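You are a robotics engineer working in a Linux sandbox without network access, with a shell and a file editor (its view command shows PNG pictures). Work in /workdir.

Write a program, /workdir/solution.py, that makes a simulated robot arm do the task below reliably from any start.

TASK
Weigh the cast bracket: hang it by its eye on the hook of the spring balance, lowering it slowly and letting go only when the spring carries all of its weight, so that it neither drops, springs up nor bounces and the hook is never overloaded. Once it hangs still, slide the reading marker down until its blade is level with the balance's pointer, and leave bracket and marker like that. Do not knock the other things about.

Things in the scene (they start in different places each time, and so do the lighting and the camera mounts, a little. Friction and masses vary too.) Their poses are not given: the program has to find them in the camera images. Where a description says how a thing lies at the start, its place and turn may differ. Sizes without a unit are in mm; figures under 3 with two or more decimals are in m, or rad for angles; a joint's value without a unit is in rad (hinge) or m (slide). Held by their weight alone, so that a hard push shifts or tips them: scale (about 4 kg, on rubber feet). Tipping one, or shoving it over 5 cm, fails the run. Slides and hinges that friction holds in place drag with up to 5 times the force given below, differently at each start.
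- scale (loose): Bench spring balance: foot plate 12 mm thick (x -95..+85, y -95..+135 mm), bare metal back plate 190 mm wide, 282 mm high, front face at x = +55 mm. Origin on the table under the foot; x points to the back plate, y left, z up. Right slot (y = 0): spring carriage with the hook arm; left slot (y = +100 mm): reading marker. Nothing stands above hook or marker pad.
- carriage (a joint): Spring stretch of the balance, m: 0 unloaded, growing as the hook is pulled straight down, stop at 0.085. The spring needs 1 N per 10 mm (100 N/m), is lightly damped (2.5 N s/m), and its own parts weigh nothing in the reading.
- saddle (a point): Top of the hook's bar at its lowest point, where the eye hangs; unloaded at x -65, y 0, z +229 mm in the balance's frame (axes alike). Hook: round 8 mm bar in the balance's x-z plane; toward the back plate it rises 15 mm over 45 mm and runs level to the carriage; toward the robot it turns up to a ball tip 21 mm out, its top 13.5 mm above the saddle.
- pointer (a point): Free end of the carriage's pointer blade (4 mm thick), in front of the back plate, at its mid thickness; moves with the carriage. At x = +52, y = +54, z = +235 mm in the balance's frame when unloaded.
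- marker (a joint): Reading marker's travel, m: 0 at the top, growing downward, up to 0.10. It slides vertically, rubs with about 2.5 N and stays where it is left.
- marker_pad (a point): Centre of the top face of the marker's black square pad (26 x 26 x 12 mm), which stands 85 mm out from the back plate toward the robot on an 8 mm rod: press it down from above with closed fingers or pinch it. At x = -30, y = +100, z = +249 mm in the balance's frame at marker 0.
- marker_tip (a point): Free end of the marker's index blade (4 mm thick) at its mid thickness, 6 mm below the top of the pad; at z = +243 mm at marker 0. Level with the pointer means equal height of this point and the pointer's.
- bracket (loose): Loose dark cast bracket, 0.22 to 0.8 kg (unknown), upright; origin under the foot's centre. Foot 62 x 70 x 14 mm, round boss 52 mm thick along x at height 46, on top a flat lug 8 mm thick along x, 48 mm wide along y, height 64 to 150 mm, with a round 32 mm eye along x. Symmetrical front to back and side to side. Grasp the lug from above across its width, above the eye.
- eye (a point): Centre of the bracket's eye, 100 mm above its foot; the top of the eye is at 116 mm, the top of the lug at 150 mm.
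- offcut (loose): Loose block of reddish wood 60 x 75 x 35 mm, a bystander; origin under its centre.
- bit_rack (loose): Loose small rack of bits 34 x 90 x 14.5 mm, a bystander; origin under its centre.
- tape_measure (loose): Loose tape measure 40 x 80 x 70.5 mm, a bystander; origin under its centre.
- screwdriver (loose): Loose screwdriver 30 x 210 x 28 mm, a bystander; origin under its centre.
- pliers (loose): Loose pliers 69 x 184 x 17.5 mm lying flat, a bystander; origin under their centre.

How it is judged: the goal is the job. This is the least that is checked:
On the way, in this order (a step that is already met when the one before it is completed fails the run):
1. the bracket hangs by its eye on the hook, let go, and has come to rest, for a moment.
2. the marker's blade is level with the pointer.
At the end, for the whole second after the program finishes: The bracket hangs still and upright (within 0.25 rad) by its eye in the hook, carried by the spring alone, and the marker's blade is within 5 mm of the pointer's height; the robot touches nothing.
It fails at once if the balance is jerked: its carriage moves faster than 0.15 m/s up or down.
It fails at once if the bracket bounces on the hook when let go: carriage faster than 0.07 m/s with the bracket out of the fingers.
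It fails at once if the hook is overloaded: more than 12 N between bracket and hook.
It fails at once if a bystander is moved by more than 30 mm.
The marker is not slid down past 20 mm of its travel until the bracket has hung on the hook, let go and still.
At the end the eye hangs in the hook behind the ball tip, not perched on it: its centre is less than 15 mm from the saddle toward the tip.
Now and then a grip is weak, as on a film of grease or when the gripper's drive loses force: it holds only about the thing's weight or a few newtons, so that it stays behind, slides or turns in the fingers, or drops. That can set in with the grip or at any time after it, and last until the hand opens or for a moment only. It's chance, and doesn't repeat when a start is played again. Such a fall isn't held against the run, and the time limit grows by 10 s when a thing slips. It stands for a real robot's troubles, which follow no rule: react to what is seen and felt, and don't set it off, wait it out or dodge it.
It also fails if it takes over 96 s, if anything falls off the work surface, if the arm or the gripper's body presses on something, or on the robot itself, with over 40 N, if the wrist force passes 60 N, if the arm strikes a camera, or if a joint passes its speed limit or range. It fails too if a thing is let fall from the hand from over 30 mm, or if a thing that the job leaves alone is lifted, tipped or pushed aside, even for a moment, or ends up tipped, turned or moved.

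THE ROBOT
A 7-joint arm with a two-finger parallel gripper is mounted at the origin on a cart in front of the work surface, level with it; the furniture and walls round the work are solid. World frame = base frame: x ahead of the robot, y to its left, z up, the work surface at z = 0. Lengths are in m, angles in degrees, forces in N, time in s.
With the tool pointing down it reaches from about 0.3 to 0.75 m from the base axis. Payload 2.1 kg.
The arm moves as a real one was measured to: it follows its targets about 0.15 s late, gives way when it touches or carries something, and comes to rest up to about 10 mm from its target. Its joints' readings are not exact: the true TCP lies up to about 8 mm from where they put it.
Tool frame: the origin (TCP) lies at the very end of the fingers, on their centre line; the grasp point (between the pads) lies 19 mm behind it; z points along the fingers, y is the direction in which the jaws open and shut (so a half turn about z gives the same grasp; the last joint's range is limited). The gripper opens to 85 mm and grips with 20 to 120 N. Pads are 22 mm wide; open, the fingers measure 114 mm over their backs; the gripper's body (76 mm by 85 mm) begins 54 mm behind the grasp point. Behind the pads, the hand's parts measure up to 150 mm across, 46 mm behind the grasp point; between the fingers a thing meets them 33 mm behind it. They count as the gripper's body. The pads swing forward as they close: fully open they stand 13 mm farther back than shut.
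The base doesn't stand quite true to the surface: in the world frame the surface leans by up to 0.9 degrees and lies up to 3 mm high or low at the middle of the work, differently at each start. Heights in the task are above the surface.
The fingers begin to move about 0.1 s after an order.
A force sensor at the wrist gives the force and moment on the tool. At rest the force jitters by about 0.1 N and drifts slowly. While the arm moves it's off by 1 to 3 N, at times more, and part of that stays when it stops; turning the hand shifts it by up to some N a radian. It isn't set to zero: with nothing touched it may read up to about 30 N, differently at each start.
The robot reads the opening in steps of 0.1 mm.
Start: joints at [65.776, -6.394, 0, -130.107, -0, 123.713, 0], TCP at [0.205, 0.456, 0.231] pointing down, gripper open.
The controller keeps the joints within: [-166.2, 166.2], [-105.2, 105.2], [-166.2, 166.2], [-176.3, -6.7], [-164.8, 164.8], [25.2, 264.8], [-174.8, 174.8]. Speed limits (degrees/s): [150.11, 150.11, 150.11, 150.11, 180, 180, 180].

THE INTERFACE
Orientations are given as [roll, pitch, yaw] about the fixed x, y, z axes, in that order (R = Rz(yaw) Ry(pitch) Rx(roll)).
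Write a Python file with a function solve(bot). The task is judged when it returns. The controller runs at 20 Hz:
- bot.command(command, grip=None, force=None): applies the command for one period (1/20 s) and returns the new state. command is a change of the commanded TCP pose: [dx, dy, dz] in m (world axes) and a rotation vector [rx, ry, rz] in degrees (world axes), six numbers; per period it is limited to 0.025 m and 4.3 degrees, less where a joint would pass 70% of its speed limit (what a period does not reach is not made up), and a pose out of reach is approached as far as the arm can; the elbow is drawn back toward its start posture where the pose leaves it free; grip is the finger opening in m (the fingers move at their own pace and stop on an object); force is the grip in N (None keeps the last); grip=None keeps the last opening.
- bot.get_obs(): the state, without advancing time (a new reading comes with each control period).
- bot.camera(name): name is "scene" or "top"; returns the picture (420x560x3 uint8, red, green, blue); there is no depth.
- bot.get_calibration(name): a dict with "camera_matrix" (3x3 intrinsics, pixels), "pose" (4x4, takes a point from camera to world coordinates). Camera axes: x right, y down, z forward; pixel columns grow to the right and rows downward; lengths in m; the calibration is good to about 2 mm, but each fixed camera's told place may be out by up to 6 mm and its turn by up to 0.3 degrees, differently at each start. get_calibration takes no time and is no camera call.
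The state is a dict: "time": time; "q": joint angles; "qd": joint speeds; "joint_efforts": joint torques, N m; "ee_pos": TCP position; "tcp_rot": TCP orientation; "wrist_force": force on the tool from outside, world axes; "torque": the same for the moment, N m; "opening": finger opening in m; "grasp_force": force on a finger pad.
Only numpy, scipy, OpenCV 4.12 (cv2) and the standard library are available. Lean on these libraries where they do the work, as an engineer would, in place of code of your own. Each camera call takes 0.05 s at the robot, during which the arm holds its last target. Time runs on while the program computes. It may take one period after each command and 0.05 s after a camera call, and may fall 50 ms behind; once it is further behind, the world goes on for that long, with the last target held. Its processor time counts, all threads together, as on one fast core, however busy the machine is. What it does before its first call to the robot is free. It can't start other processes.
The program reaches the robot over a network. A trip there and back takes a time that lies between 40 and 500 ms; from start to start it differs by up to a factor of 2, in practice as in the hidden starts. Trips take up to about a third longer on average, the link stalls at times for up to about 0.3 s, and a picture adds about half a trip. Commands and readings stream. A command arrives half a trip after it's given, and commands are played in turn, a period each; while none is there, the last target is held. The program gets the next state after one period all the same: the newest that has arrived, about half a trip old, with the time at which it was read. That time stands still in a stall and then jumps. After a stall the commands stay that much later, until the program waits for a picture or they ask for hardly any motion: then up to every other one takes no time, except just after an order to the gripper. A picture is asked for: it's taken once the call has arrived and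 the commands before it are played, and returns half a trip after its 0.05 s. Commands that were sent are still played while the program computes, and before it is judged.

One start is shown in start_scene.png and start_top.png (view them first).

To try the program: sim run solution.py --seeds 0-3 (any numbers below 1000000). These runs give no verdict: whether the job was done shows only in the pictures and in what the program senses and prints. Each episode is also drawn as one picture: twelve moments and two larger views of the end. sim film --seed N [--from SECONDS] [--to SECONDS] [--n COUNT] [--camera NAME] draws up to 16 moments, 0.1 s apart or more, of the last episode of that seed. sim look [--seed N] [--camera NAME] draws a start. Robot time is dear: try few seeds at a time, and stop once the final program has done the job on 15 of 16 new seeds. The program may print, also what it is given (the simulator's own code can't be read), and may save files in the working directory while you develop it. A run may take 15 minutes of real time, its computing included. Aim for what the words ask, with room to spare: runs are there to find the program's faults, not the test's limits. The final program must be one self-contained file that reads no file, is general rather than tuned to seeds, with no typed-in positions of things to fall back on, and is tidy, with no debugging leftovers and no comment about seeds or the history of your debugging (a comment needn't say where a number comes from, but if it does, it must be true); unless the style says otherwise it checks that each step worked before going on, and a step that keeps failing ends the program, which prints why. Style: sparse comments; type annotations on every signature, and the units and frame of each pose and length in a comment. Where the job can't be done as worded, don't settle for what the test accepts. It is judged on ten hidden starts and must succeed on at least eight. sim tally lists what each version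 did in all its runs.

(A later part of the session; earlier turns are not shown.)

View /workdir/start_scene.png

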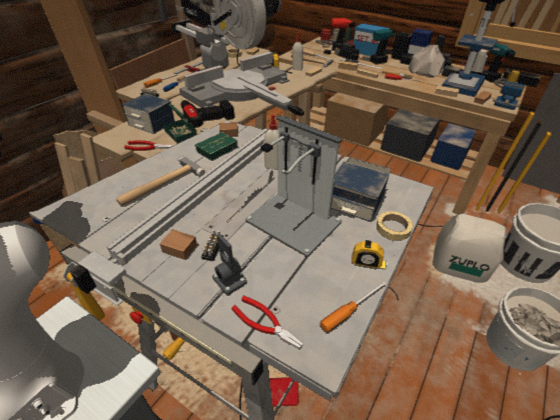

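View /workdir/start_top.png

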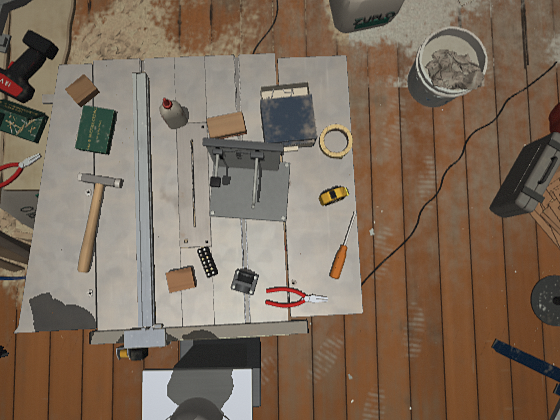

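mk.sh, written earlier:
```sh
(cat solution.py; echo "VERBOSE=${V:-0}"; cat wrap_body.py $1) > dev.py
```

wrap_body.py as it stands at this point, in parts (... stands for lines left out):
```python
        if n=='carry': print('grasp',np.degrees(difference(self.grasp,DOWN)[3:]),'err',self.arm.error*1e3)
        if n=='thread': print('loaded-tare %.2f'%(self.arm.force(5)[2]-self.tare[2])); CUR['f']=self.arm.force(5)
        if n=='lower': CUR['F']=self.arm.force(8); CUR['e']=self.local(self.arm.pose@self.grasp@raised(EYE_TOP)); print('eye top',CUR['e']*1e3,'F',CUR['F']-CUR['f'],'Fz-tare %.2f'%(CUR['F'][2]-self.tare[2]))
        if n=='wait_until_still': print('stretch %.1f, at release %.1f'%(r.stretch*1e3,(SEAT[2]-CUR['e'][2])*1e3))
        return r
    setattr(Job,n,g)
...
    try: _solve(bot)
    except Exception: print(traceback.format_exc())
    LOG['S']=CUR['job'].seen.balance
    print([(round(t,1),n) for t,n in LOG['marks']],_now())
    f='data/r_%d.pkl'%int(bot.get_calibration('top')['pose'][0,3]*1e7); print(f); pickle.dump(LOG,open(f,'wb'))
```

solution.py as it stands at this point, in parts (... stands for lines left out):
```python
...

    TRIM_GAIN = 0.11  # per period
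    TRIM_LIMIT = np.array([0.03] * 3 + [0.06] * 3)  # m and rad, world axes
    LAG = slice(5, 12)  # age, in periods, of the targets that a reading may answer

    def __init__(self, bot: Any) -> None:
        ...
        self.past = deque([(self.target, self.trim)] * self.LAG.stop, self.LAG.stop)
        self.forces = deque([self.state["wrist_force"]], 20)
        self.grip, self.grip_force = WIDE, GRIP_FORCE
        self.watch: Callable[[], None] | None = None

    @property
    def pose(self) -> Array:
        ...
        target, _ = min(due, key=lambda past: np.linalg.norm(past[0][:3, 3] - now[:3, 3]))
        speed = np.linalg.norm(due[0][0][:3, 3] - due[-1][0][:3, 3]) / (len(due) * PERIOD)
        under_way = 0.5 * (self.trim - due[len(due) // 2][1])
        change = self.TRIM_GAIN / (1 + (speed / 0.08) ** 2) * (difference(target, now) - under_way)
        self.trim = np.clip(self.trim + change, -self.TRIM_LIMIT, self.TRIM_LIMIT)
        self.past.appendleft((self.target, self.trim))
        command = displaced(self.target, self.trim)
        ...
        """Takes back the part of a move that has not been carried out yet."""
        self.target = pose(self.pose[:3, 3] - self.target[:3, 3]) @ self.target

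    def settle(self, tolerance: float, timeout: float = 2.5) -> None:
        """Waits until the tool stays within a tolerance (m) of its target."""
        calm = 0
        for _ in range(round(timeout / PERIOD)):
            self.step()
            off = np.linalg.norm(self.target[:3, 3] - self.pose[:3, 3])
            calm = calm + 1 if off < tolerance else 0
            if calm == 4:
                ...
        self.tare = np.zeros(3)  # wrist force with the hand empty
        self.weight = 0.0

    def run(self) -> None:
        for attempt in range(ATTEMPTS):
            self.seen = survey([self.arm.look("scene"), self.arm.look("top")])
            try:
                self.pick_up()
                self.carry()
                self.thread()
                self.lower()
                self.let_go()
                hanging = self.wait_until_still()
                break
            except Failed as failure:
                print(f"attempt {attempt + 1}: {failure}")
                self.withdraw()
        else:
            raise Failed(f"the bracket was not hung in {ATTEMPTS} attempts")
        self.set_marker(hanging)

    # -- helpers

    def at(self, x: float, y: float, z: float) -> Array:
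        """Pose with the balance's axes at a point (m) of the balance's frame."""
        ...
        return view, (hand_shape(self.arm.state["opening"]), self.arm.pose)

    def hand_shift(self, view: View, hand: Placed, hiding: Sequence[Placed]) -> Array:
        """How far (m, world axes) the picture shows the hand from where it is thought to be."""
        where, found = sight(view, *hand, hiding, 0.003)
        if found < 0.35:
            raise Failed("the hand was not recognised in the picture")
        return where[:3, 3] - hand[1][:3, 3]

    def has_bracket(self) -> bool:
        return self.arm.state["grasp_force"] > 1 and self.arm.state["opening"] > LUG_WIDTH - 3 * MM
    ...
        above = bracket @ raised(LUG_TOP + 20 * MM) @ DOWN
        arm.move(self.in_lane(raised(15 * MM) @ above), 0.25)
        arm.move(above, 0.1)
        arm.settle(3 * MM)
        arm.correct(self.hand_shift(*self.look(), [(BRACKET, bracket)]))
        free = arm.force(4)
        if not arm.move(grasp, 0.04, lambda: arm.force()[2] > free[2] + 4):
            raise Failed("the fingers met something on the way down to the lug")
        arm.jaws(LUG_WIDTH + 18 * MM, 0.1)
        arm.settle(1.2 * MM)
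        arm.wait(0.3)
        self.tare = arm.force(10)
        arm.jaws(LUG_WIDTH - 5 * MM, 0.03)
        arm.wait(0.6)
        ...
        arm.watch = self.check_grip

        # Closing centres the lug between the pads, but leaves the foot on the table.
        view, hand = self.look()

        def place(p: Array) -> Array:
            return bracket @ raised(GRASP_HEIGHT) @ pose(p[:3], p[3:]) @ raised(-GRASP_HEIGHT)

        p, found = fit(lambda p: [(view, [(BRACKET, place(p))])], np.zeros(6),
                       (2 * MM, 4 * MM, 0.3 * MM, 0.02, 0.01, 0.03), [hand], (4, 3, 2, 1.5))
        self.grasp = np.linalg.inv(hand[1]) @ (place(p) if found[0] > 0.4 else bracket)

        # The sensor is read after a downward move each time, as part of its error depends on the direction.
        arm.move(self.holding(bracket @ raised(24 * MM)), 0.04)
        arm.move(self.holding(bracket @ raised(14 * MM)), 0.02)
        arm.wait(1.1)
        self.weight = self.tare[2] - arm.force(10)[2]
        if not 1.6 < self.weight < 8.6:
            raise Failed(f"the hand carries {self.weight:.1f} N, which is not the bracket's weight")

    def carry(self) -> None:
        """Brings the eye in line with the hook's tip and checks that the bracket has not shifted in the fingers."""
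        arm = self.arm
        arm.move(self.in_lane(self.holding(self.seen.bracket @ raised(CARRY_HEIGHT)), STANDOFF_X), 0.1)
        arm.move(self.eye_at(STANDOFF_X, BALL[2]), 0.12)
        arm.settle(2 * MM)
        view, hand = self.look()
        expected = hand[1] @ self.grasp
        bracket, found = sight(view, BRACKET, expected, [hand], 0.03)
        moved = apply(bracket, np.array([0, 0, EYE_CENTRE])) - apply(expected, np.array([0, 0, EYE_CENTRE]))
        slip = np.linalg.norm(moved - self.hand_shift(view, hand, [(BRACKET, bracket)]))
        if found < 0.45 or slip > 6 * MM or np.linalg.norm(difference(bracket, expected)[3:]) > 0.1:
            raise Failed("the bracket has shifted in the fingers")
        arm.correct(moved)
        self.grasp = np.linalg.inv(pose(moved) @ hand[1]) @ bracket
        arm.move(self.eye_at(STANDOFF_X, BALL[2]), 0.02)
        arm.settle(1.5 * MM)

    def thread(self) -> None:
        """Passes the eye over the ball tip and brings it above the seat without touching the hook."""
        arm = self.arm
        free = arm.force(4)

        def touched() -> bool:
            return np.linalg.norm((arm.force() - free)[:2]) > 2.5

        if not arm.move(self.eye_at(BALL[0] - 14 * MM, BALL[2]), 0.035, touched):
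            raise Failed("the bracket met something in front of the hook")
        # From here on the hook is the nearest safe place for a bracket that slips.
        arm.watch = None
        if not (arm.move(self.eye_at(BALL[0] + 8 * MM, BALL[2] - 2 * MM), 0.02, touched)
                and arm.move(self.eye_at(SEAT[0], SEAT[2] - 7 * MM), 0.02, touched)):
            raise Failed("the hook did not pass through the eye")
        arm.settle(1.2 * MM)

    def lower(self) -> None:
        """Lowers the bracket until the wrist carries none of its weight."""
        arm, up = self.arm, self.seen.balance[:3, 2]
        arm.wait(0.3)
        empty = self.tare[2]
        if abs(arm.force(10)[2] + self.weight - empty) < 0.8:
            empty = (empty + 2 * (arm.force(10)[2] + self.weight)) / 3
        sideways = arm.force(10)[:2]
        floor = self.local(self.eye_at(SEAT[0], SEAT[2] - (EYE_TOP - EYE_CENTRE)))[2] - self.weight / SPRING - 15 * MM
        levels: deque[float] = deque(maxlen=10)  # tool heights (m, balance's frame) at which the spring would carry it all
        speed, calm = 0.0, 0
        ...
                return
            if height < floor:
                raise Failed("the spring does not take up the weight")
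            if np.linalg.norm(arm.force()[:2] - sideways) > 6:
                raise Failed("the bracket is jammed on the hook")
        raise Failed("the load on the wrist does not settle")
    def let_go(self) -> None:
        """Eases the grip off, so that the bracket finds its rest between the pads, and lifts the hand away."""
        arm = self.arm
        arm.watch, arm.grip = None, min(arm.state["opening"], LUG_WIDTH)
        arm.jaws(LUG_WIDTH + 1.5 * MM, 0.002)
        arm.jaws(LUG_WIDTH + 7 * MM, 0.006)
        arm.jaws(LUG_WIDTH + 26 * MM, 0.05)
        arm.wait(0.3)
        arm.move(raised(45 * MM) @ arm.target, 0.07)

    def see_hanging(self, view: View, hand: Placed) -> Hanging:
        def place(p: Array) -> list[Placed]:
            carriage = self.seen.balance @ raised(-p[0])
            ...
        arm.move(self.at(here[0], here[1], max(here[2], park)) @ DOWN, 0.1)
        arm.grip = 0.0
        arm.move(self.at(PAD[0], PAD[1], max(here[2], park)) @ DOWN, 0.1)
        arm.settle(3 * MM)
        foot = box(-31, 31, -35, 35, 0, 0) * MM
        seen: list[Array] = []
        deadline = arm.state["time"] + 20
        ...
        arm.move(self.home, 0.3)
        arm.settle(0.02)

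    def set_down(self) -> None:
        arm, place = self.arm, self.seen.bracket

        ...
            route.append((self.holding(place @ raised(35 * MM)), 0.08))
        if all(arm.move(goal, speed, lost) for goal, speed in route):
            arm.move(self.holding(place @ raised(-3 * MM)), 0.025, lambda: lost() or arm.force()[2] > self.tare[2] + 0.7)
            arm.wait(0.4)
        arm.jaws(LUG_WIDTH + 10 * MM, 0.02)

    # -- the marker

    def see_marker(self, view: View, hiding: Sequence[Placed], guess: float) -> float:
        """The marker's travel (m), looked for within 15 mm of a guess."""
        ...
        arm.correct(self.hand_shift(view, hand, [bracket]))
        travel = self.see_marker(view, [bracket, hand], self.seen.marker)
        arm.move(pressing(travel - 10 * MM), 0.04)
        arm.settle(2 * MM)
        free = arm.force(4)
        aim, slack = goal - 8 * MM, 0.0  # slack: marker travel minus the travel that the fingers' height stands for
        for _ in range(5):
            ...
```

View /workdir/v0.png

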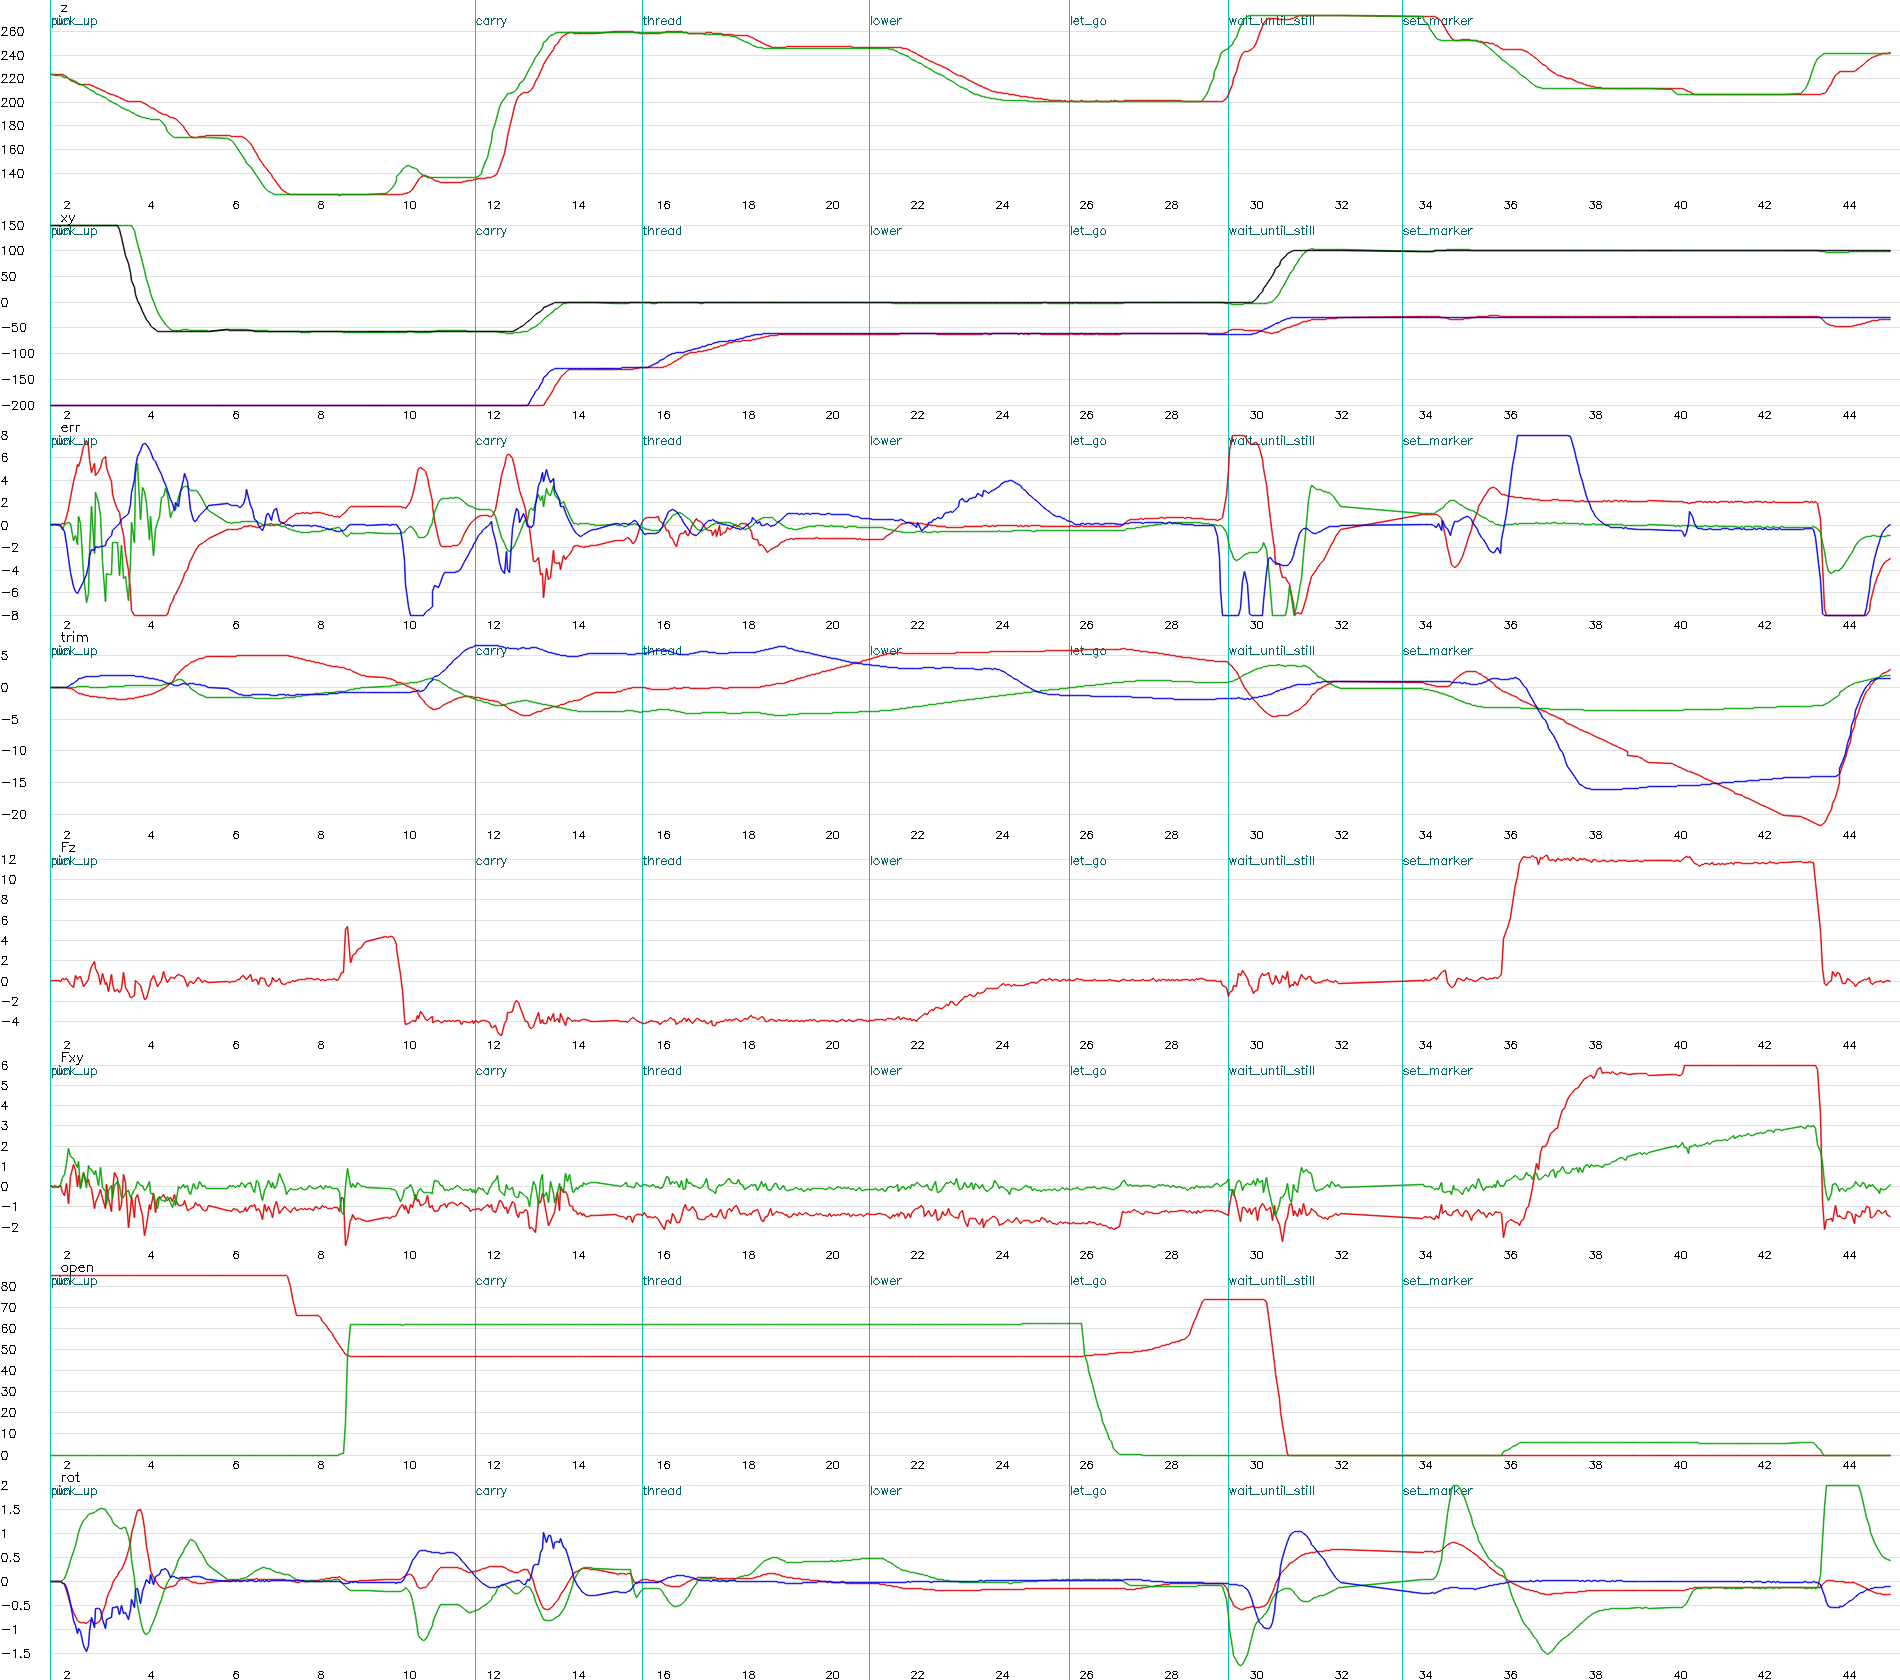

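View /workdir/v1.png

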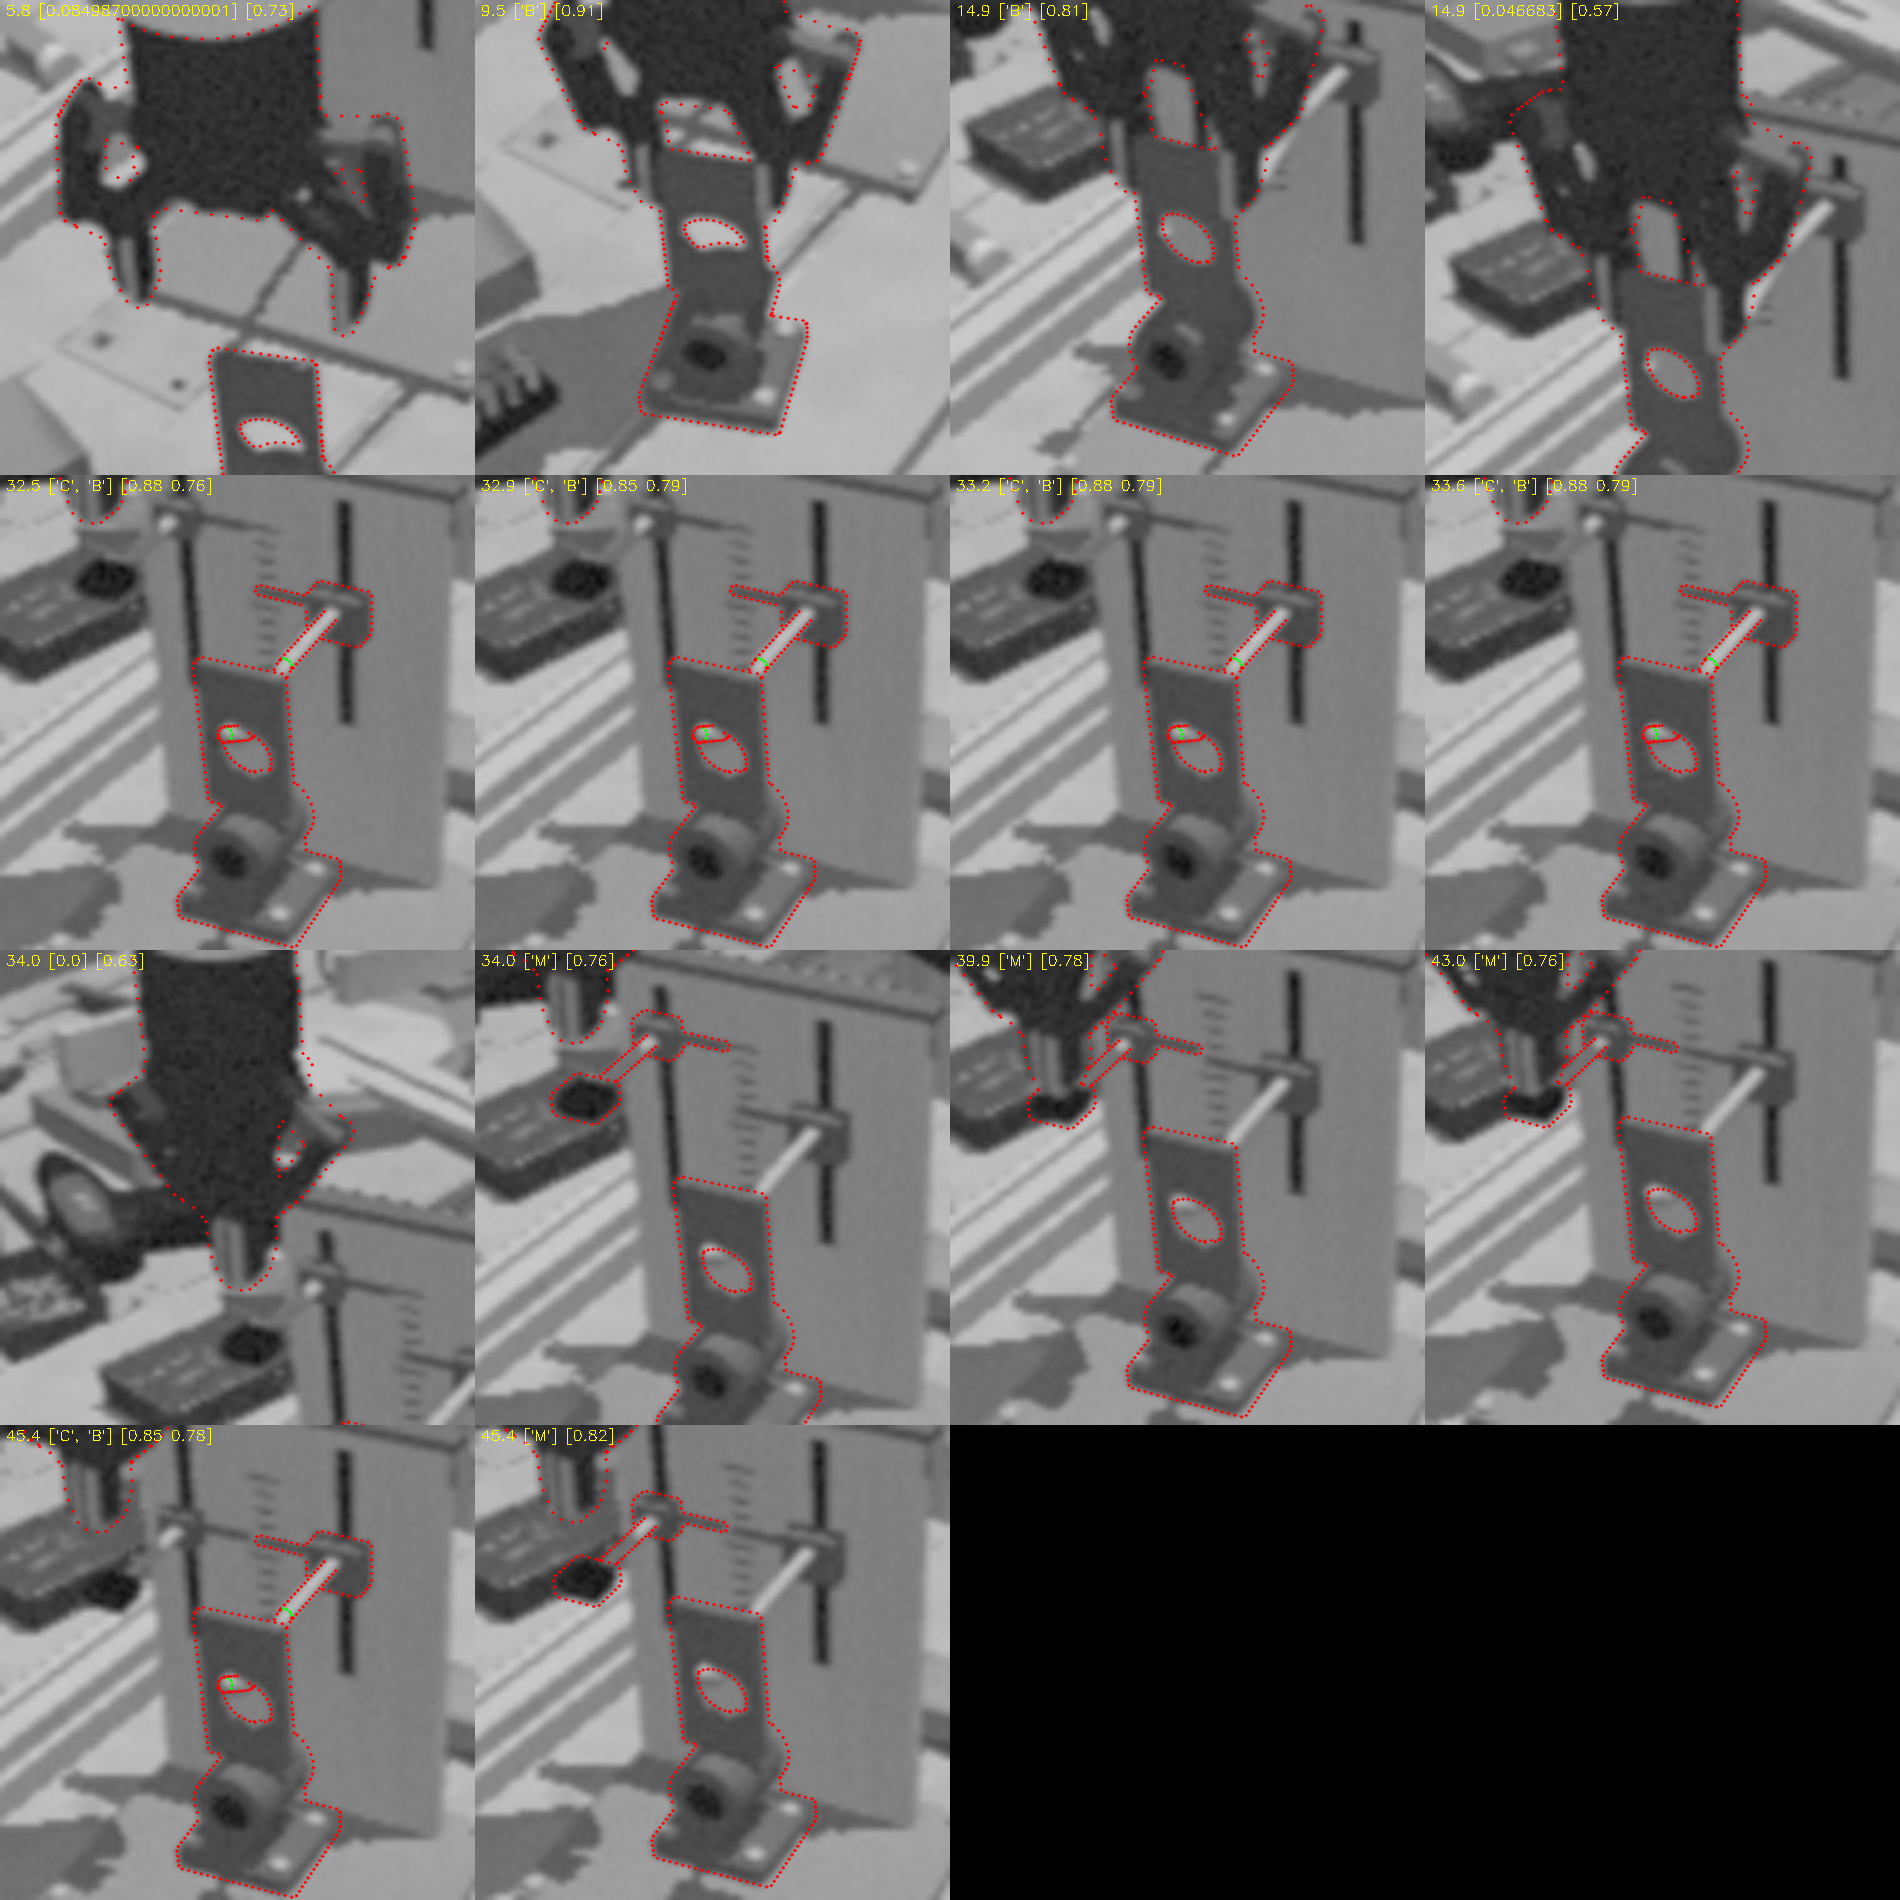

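```bash
cd /workdir; python3 - <<'E'
s=open('solution.py').read()
def rep(a,b):
    global s
    assert s.count(a)==1,(s.count(a),a); s=s.replace(a,b)
rep('''    LAG = slice(5, 12)''','''    GIVE = 0.7 * MM  # per N of sideways force
    LAG = slice(5, 12)''')
rep('''        self.watch: Callable[[], None] | None = None
''','''        self.watch: Callable[[], None] | None = None  # called after each period
        self.free: Array | None = None  # if set: wrist force without contact; pressing down then gives way sideways
''')
rep('''        change = self.TRIM_GAIN / (1 + (speed / 0.08) ** 2) * (difference(target, now) - under_way)
''','''        error = difference(target, now)
        if self.free is not None and self.force()[2] > self.free[2] + 1.2:
            error[:2] = self.GIVE * (self.force() - self.free)[:2]
        change = self.TRIM_GAIN / (1 + (speed / 0.08) ** 2) * (error - under_way)
''')
a=s.index("    def run(self)"); b=s.index("    # -- helpers")
s=s[:a]+'''    def run(self) -> None:
        for attempt in range(1, ATTEMPTS + 1):
            self.seen = survey([self.arm.look("scene"), self.arm.look("top")])
            try:
                self.pick_up()
                self.carry()
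                self.thread()
                self.lower()
                self.let_go()
            except Failed as failure:
                print(f"attempt {attempt}: {failure}")
                self.abandon()
            x, y, _ = self.local(self.arm.pose)
            if x > STANDOFF_X + 15 * MM and abs(y) < 20 * MM and (hanging := self.wait_until_still()):
                self.set_marker(hanging)
                return
            self.clear_view()
        raise Failed(f"the bracket was not hung in {ATTEMPTS} attempts")

'''+s[b:]
rep('''from where it is thought to be."""
        where, found = sight(view, *hand, hiding, 0.003)
        if found < 0.35:
            raise Failed("the hand was not recognised in the picture")
        return where[:3, 3] - hand[1][:3, 3]
''','''from where it is thought to be; zero if unclear."""
        where, found = sight(view, *hand, hiding, 0.003)
        return where[:3, 3] - hand[1][:3, 3] if found > 0.35 else np.zeros(3)
''')
rep('''        arm.settle(1.2 * MM)
        arm.wait(0.3)
        self.tare''','''        arm.settle(1.6 * MM, 2.0)
        arm.wait(0.4)
        self.tare''')
rep('''        arm.settle(2 * MM)
        view, hand = self.look()
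        expected''','''        arm.settle(3 * MM)
        view, hand = self.look()
        expected''')
rep('''        arm.settle(1.5 * MM)

    def thread''','''        arm.settle(2 * MM, 1.5)

    def thread''')
a=s.index("        # From here on the hook"); b=s.index("    def lower")
s=s[:a]+'''        # From here on the hook is the nearest safe place for a bracket that slips.
        arm.watch, seat = None, self.eye_at(SEAT[0], SEAT[2] - 7 * MM)
        if not (arm.move(self.eye_at(BALL[0] + 8 * MM, BALL[2] - 2 * MM), 0.02, touched) and arm.move(seat, 0.02, touched)):
            past_tip = self.local(arm.pose @ self.grasp @ raised(EYE_CENTRE))[0] > BALL[0] + 3 * MM
            if not (past_tip and arm.move(seat, 0.01, lambda: touched(6))):
                raise Failed("the hook did not pass through the eye")
        arm.settle(1.5 * MM, 1.5)

'''+s[b:]
rep('''        def touched() -> bool:
            return np.linalg.norm((arm.force() - free)[:2]) > 2.5''','''        def touched(limit: float = 2.5) -> bool:
            return np.linalg.norm((arm.force() - free)[:2]) > limit''')
rep('''        empty = self.tare[2]
        if abs(arm.force(10)[2] + self.weight - empty) < 0.8:
            empty = (empty + 2 * (arm.force(10)[2] + self.weight)) / 3
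        sideways = arm.force(10)[:2]
''','''        arm.free = free = arm.force(10)
        # Unless the hook is loaded already, the present reading and the weight make up for the sensor's drift.
        drift = free[2] + self.weight - self.tare[2]
        empty = self.tare[2] + (drift / 2 if abs(drift) < 0.8 else 0)
''')
rep("np.linalg.norm(arm.force()[:2] - sideways) > 6","np.linalg.norm((arm.force() - free)[:2]) > 6")
rep('''        arm.watch, arm.grip = None, min(arm.state["opening"], LUG_WIDTH)
''','''        arm.grip = min(arm.state["opening"], LUG_WIDTH)
''')
rep('''        arm.wait(0.3)
        arm.move(raised(45 * MM)''','''        arm.wait(0.4)
        if arm.state["opening"] < LUG_WIDTH + 5 * MM:
            arm.wait(0.6)
        arm.free = None
        arm.move(raised(45 * MM)''')
a=s.index("    def see_hanging"); b=s.index("    def set_down")
s=s[:a]+'''    def see_hanging(self, view: View, hand: Placed) -> Hanging | None:
        # Parameters: stretch, then the eye's top relative to the seat (m) and the bracket's turn about it.
        def place(p: Array) -> list[Placed]:
            carriage = self.seen.balance @ raised(-p[0])
            return [(CARRIAGE, carriage), (BRACKET, carriage @ pose(SEAT + p[1:4], p[4:]) @ raised(-EYE_TOP))]

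        trials = [np.r_[stretch, np.zeros(6)] for stretch in np.arange(86) * MM]
        carriages, brackets = zip(*([where for _, where in place(trial)] for trial in trials))
        score = support(view, CARRIAGE, carriages, [place(trials[43])[1]]) + support(view, BRACKET, brackets)
        p, found = fit(lambda p: [(view, place(p))], trials[score.argmax()],
                       (5 * MM, 4 * MM, 0.5 * MM, 0.5 * MM, 0.05, 0.05, 0.15),
                       [hand, (FRAME, self.seen.balance)], (5, 4, 3, 2, 1.5))
        if p[0] > 15 * MM and p[1] > -14 * MM and found.min() > 0.25 and found.mean() > 0.42:
            return Hanging(p[0], place(p)[1][1])
        return None

    def wait_until_still(self) -> Hanging | None:
        """Parks the closed fingers above the marker and watches the bracket come to rest; None if it does not hang."""
        arm = self.arm
        x, y, z = self.local(arm.target)
        park = max(z, PAD[2] + 25 * MM)
        arm.move(self.at(x, y, park) @ DOWN, 0.1)
        arm.move(self.at(PAD[0], PAD[1], park) @ DOWN, 0.1)
        arm.grip = 0.0
        arm.wait(0.7)
        arm.settle(3 * MM)
        feet: deque[Array] = deque(maxlen=4)  # world positions (m) in the latest pictures
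        misses, deadline = 0, arm.state["time"] + 25
        while misses < 8:
            hanging = self.see_hanging(*self.look())
            if hanging is None:
                misses += 1
                continue
            misses = 0
            feet.append(hanging.bracket[:3, 3])
            if len(feet) == feet.maxlen and np.ptp(feet, axis=0).max() < 1.2 * MM:
                return hanging
            if arm.state["time"] > deadline:
                raise Failed("the bracket does not come to rest")
        print("the bracket is not hanging in the hook")
        return None

    # -- recovery

    def abandon(self) -> None:
        """Stands the bracket back on its place if it is still held, and lifts the open hand clear."""
        arm = self.arm
        arm.watch = arm.free = None
        arm.halt()
        if self.has_bracket():
            arm.grip_force = TIGHT_FORCE
            self.set_down()
        arm.grip, arm.grip_force = WIDE, GRIP_FORCE
        arm.wait(0.5)
        arm.move(raised(max(LUG_TOP + 50 * MM - self.local(arm.target)[2], 30 * MM)) @ arm.target, 0.1)

    def clear_view(self) -> None:
        self.arm.grip = WIDE
        self.arm.move(self.in_lane(self.arm.target), 0.15)
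        self.arm.move(self.home, 0.3)
        self.arm.wait(0.3)

'''+s[b:]
a=s.index("        view, hand = self.look()\n        arm.correct(self.hand_shift(view, hand, [bracket]))"); b=s.index("def solve")
s=s[:a]+'''        view, hand = self.look()
        arm.correct(self.hand_shift(view, hand, [bracket]))
        travel = self.see_marker(view, [bracket, hand], self.seen.marker)
        arm.move(pressing(travel - 10 * MM), 0.04)
        arm.settle(2 * MM)
        arm.free = free = arm.force(4)
        aim, slack = goal - 10 * MM, 0.0  # slack: the marker's travel minus what the fingers' height makes of it
        for _ in range(5):
            if not arm.move(pressing(aim - slack), 0.025, lambda: np.linalg.norm(arm.force() - free) > 22):
                break
            arm.settle(0.8 * MM, vertical=True)
            view, hand = self.look()
            reached = PAD[2] - self.local(hand[1])[2]
            travel = self.see_marker(view, [bracket, hand], max(reached + slack, travel))
            slack = travel - reached
            if travel > goal - 1.2 * MM or slack < -10 * MM:
                break
            aim = goal - 0.4 * MM
        arm.move(raised(40 * MM) @ arm.target, 0.06)
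        arm.free = None
        arm.settle(5 * MM)
        view, hand = self.look()
        final = self.see_hanging(view, hand)
        if final is None:
            raise Failed("the bracket no longer hangs in the hook")
        miss = self.see_marker(view, [bracket, hand], travel) - final.stretch - BLADE_GAP
        if abs(miss) > 3.5 * MM:
            raise Failed(f"the marker stopped {miss / MM:+.1f} mm below the pointer")
        print(f"done: the bracket weighs {SPRING * final.stretch:.2f} N; marker {miss / MM:+.1f} mm below the pointer")


'''+s[b:]
rep('''timeout: float = 2.5) -> None:
        """Waits until the tool stays within a tolerance (m) of its target."""''','''timeout: float = 2.5, vertical: bool = False) -> None:
        """Waits until the tool stays within a tolerance (m) of its target, or only of its target's height."""''')
rep('''off = np.linalg.norm(self.target[:3, 3] - self.pose[:3, 3])''','''off = np.linalg.norm((self.target - self.pose)[2 * vertical:3, 3])''')
open('solution.py','w').write(s)
w=open('wrap_body.py').read()
w=w.replace("withdraw","abandon clear_view").replace("if n=='wait_until_still': print","if n=='wait_until_still' and r and 'e' in CUR: print")
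w=w.replace("        return r\n","        if n=='let_go': print('release dF %.2f'%(np.mean([l['wrist_force'][2] for l in LOG['steps'][-30:-14]])-CUR['F'][2]))\n        return r\n")
w=w.replace("    print([(round(t,1)","""    Q={}
    for t,_,pl,_,p,q in LOG['fits']:
        if len(p)<10:
            for (n,_),x in zip(pl,q): Q.setdefault(n if isinstance(n,str) else 'H',[]).append(round(float(x),2))
    print('Q',{k:min(v) for k,v in Q.items()},'M',[round(float(f[4][0])*1e3,1) for f in LOG['fits'] if len(f[4])==1],'hang',[f[4]*1e3 for f in LOG['fits'] if len(f[4])==7][-1:],'n',len(Q.get('C',[])))
    print([(round(t,1)""")
open('wrap_body.py','w').write(w)
E
sh mk.sh; sim run dev.py --seeds 2-5
```

```text
seed 2: ran (42.53 s, 1.82 s of it while the program computed)
  peaks (forces smoothed over 0.04 s; joint_speed as a share of its limit): {'wrist_N': 10.52, 'joint_speed': 0.26}
  printed:
    W 4.62 grasp [ -1.17  -1.69 121.94] [0.2  0.15 0.21] err [-2.59  2.76  0.23]
    grasp [ 1.68  0.7  -0.22] err [-2.65  3.23  3.34]
    loaded-tare -4.62
    eye top [-66.38  -1.33 192.22] F [-0.64  0.22  4.65] Fz-tare 0.03
    release dF 0.12
    stretch 45.0, at release 38.8
    done: the bracket weighs 4.52 N; marker -0.1 mm below the pointer
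    Q {'H': 0.5, 'B': 0.72, 'C': 0.69, 'M': 0.61} M [4.9, 47.0, 52.6, 53.1] hang [array([ 45.18,  -2.3 ,   0.05,  -0.06,  -1.07, -21.23,  -5.93])] n 5
    [(0.0, 'run'), (0.6, 'pick_up'), (11.7, 'carry'), (15.4, 'thread'), (18.9, 'lower'), (23.8, 'let_go'), (27.5, 'wait_until_still'), (31.9, 'set_marker')] 41.05
    data/r_4515096.pkl
seed 3: ran (45.26 s, 1.77 s of it while the program computed)
  peaks (forces smoothed over 0.04 s; joint_speed as a share of its limit): {'wrist_N': 7.65, 'joint_speed': 0.25}
  printed:
    W 6.62 grasp [ -1.1   -1.61 121.19] [ 0.2  -0.06 -0.08] err [-1.94  0.47 -1.42]
    grasp [ 1.08  1.26 -0.54] err [-3.39 -0.61 -0.34]
    loaded-tare -6.32
    eye top [-64.96   0.52 170.28] F [-0.6   0.19  6.41] Fz-tare 0.08
    release dF -0.08
    stretch 61.6, at release 60.7
    done: the bracket weighs 6.17 N; marker -1.8 mm below the pointer
    Q {'H': 0.55, 'B': 0.68, 'C': 0.88, 'M': 0.49} M [4.5, 61.7, 68.3, 68.5, 67.9] hang [array([ 61.67,  -4.09,   0.14,   0.02,  -3.73, -20.47,   4.23])] n 5
    [(0.0, 'run'), (0.5, 'pick_up'), (12.1, 'carry'), (16.3, 'thread'), (19.9, 'lower'), (25.8, 'let_go'), (29.6, 'wait_until_still'), (34.0, 'set_marker')] 43.7917
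    data/r_4485120.pkl
seed 4: ran (45.33 s, 1.82 s of it while the program computed)
  peaks (forces smoothed over 0.04 s; joint_speed as a share of its limit): {'wrist_N': 9.18, 'joint_speed': 0.26}
  printed:
    W 7.93 grasp [ -1.67  -0.6  121.28] [ 0.22 -0.17 -0.31] err [-5.04  2.48 -2.55]
    grasp [ 1.61  0.09 -0.54] err [-5.79  2.   -1.17]
    loaded-tare -7.82
    eye top [-65.12  -0.15 156.06] F [-0.11  0.29  7.87] Fz-tare 0.05
    release dF 0.04
    stretch 75.6, at release 74.9
    done: the bracket weighs 7.55 N; marker -0.1 mm below the pointer
    Q {'H': 0.51, 'B': 0.75, 'C': 0.89, 'M': 0.63} M [6.6, 75.8, 83.0, 83.4] hang [array([ 75.54,  -2.28,  -0.03,  -0.1 ,  -2.13, -18.2 ,   4.78])] n 5
    [(0.0, 'run'), (0.5, 'pick_up'), (12.5, 'carry'), (16.3, 'thread'), (19.6, 'lower'), (26.4, 'let_go'), (30.3, 'wait_until_still'), (34.5, 'set_marker')] 43.8417
    data/r_4843029.pkl
seed 5: ran (72.83 s, 3.17 s of it while the program computed)
  peaks (forces smoothed over 0.04 s; joint_speed as a share of its limit): {'wrist_N': 8.69, 'joint_speed': 0.33}
  printed:
    W 7.29 grasp [  0.21   5.41 121.81] [-0.74  0.16 -0.25] err [2.66 5.04 7.44]
    attempt 1: the bracket has shifted in the fingers
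    W 7.51 grasp [ -0.63  11.99 122.06] [-1.28  0.05  0.08] err [ 7.28  9.38 16.11]
    grasp [-0.7   0.76 -0.67] err [ 3.16 12.37 16.4 ]
    loaded-tare -7.46
    eye top [-64.48   0.38 158.94] F [-0.26  0.37  7.43] Fz-tare -0.03
    release dF 0.13
    stretch 71.4, at release 72.1
    done: the bracket weighs 7.14 N; marker +0.9 mm below the pointer
    Q {'H': 0.32, 'B': 0.64, 'C': 0.82, 'M': 0.55} M [8.1, 72.5, 79.5, 80.3] hang [array([ 71.36,  -0.3 ,  -0.09,  -0.13,  -0.8 , -21.67, -16.64])] n 5
    [(0.0, 'run'), (0.5, 'pick_up'), (12.3, 'carry'), (14.8, 'abandon'), (20.6, 'clear_view'), (24.7, 'pick_up'), (36.8, 'carry'), (41.5, 'thread'), (45.7, 'lower'), (52.5, 'let_go'), (56.1, 'wait_until_still'), (60.4, 'set_marker')] 71.3083
    data/r_4462170.pkl
seed 2 drawn, picture: /workdir/pics/film_20_2.png
seed 3 drawn, picture: /workdir/pics/film_20_3.png
seed 4 drawn, picture: /workdir/pics/film_20_4.png
seed 5 drawn, picture: /workdir/pics/film_20_5.png
4 run
```

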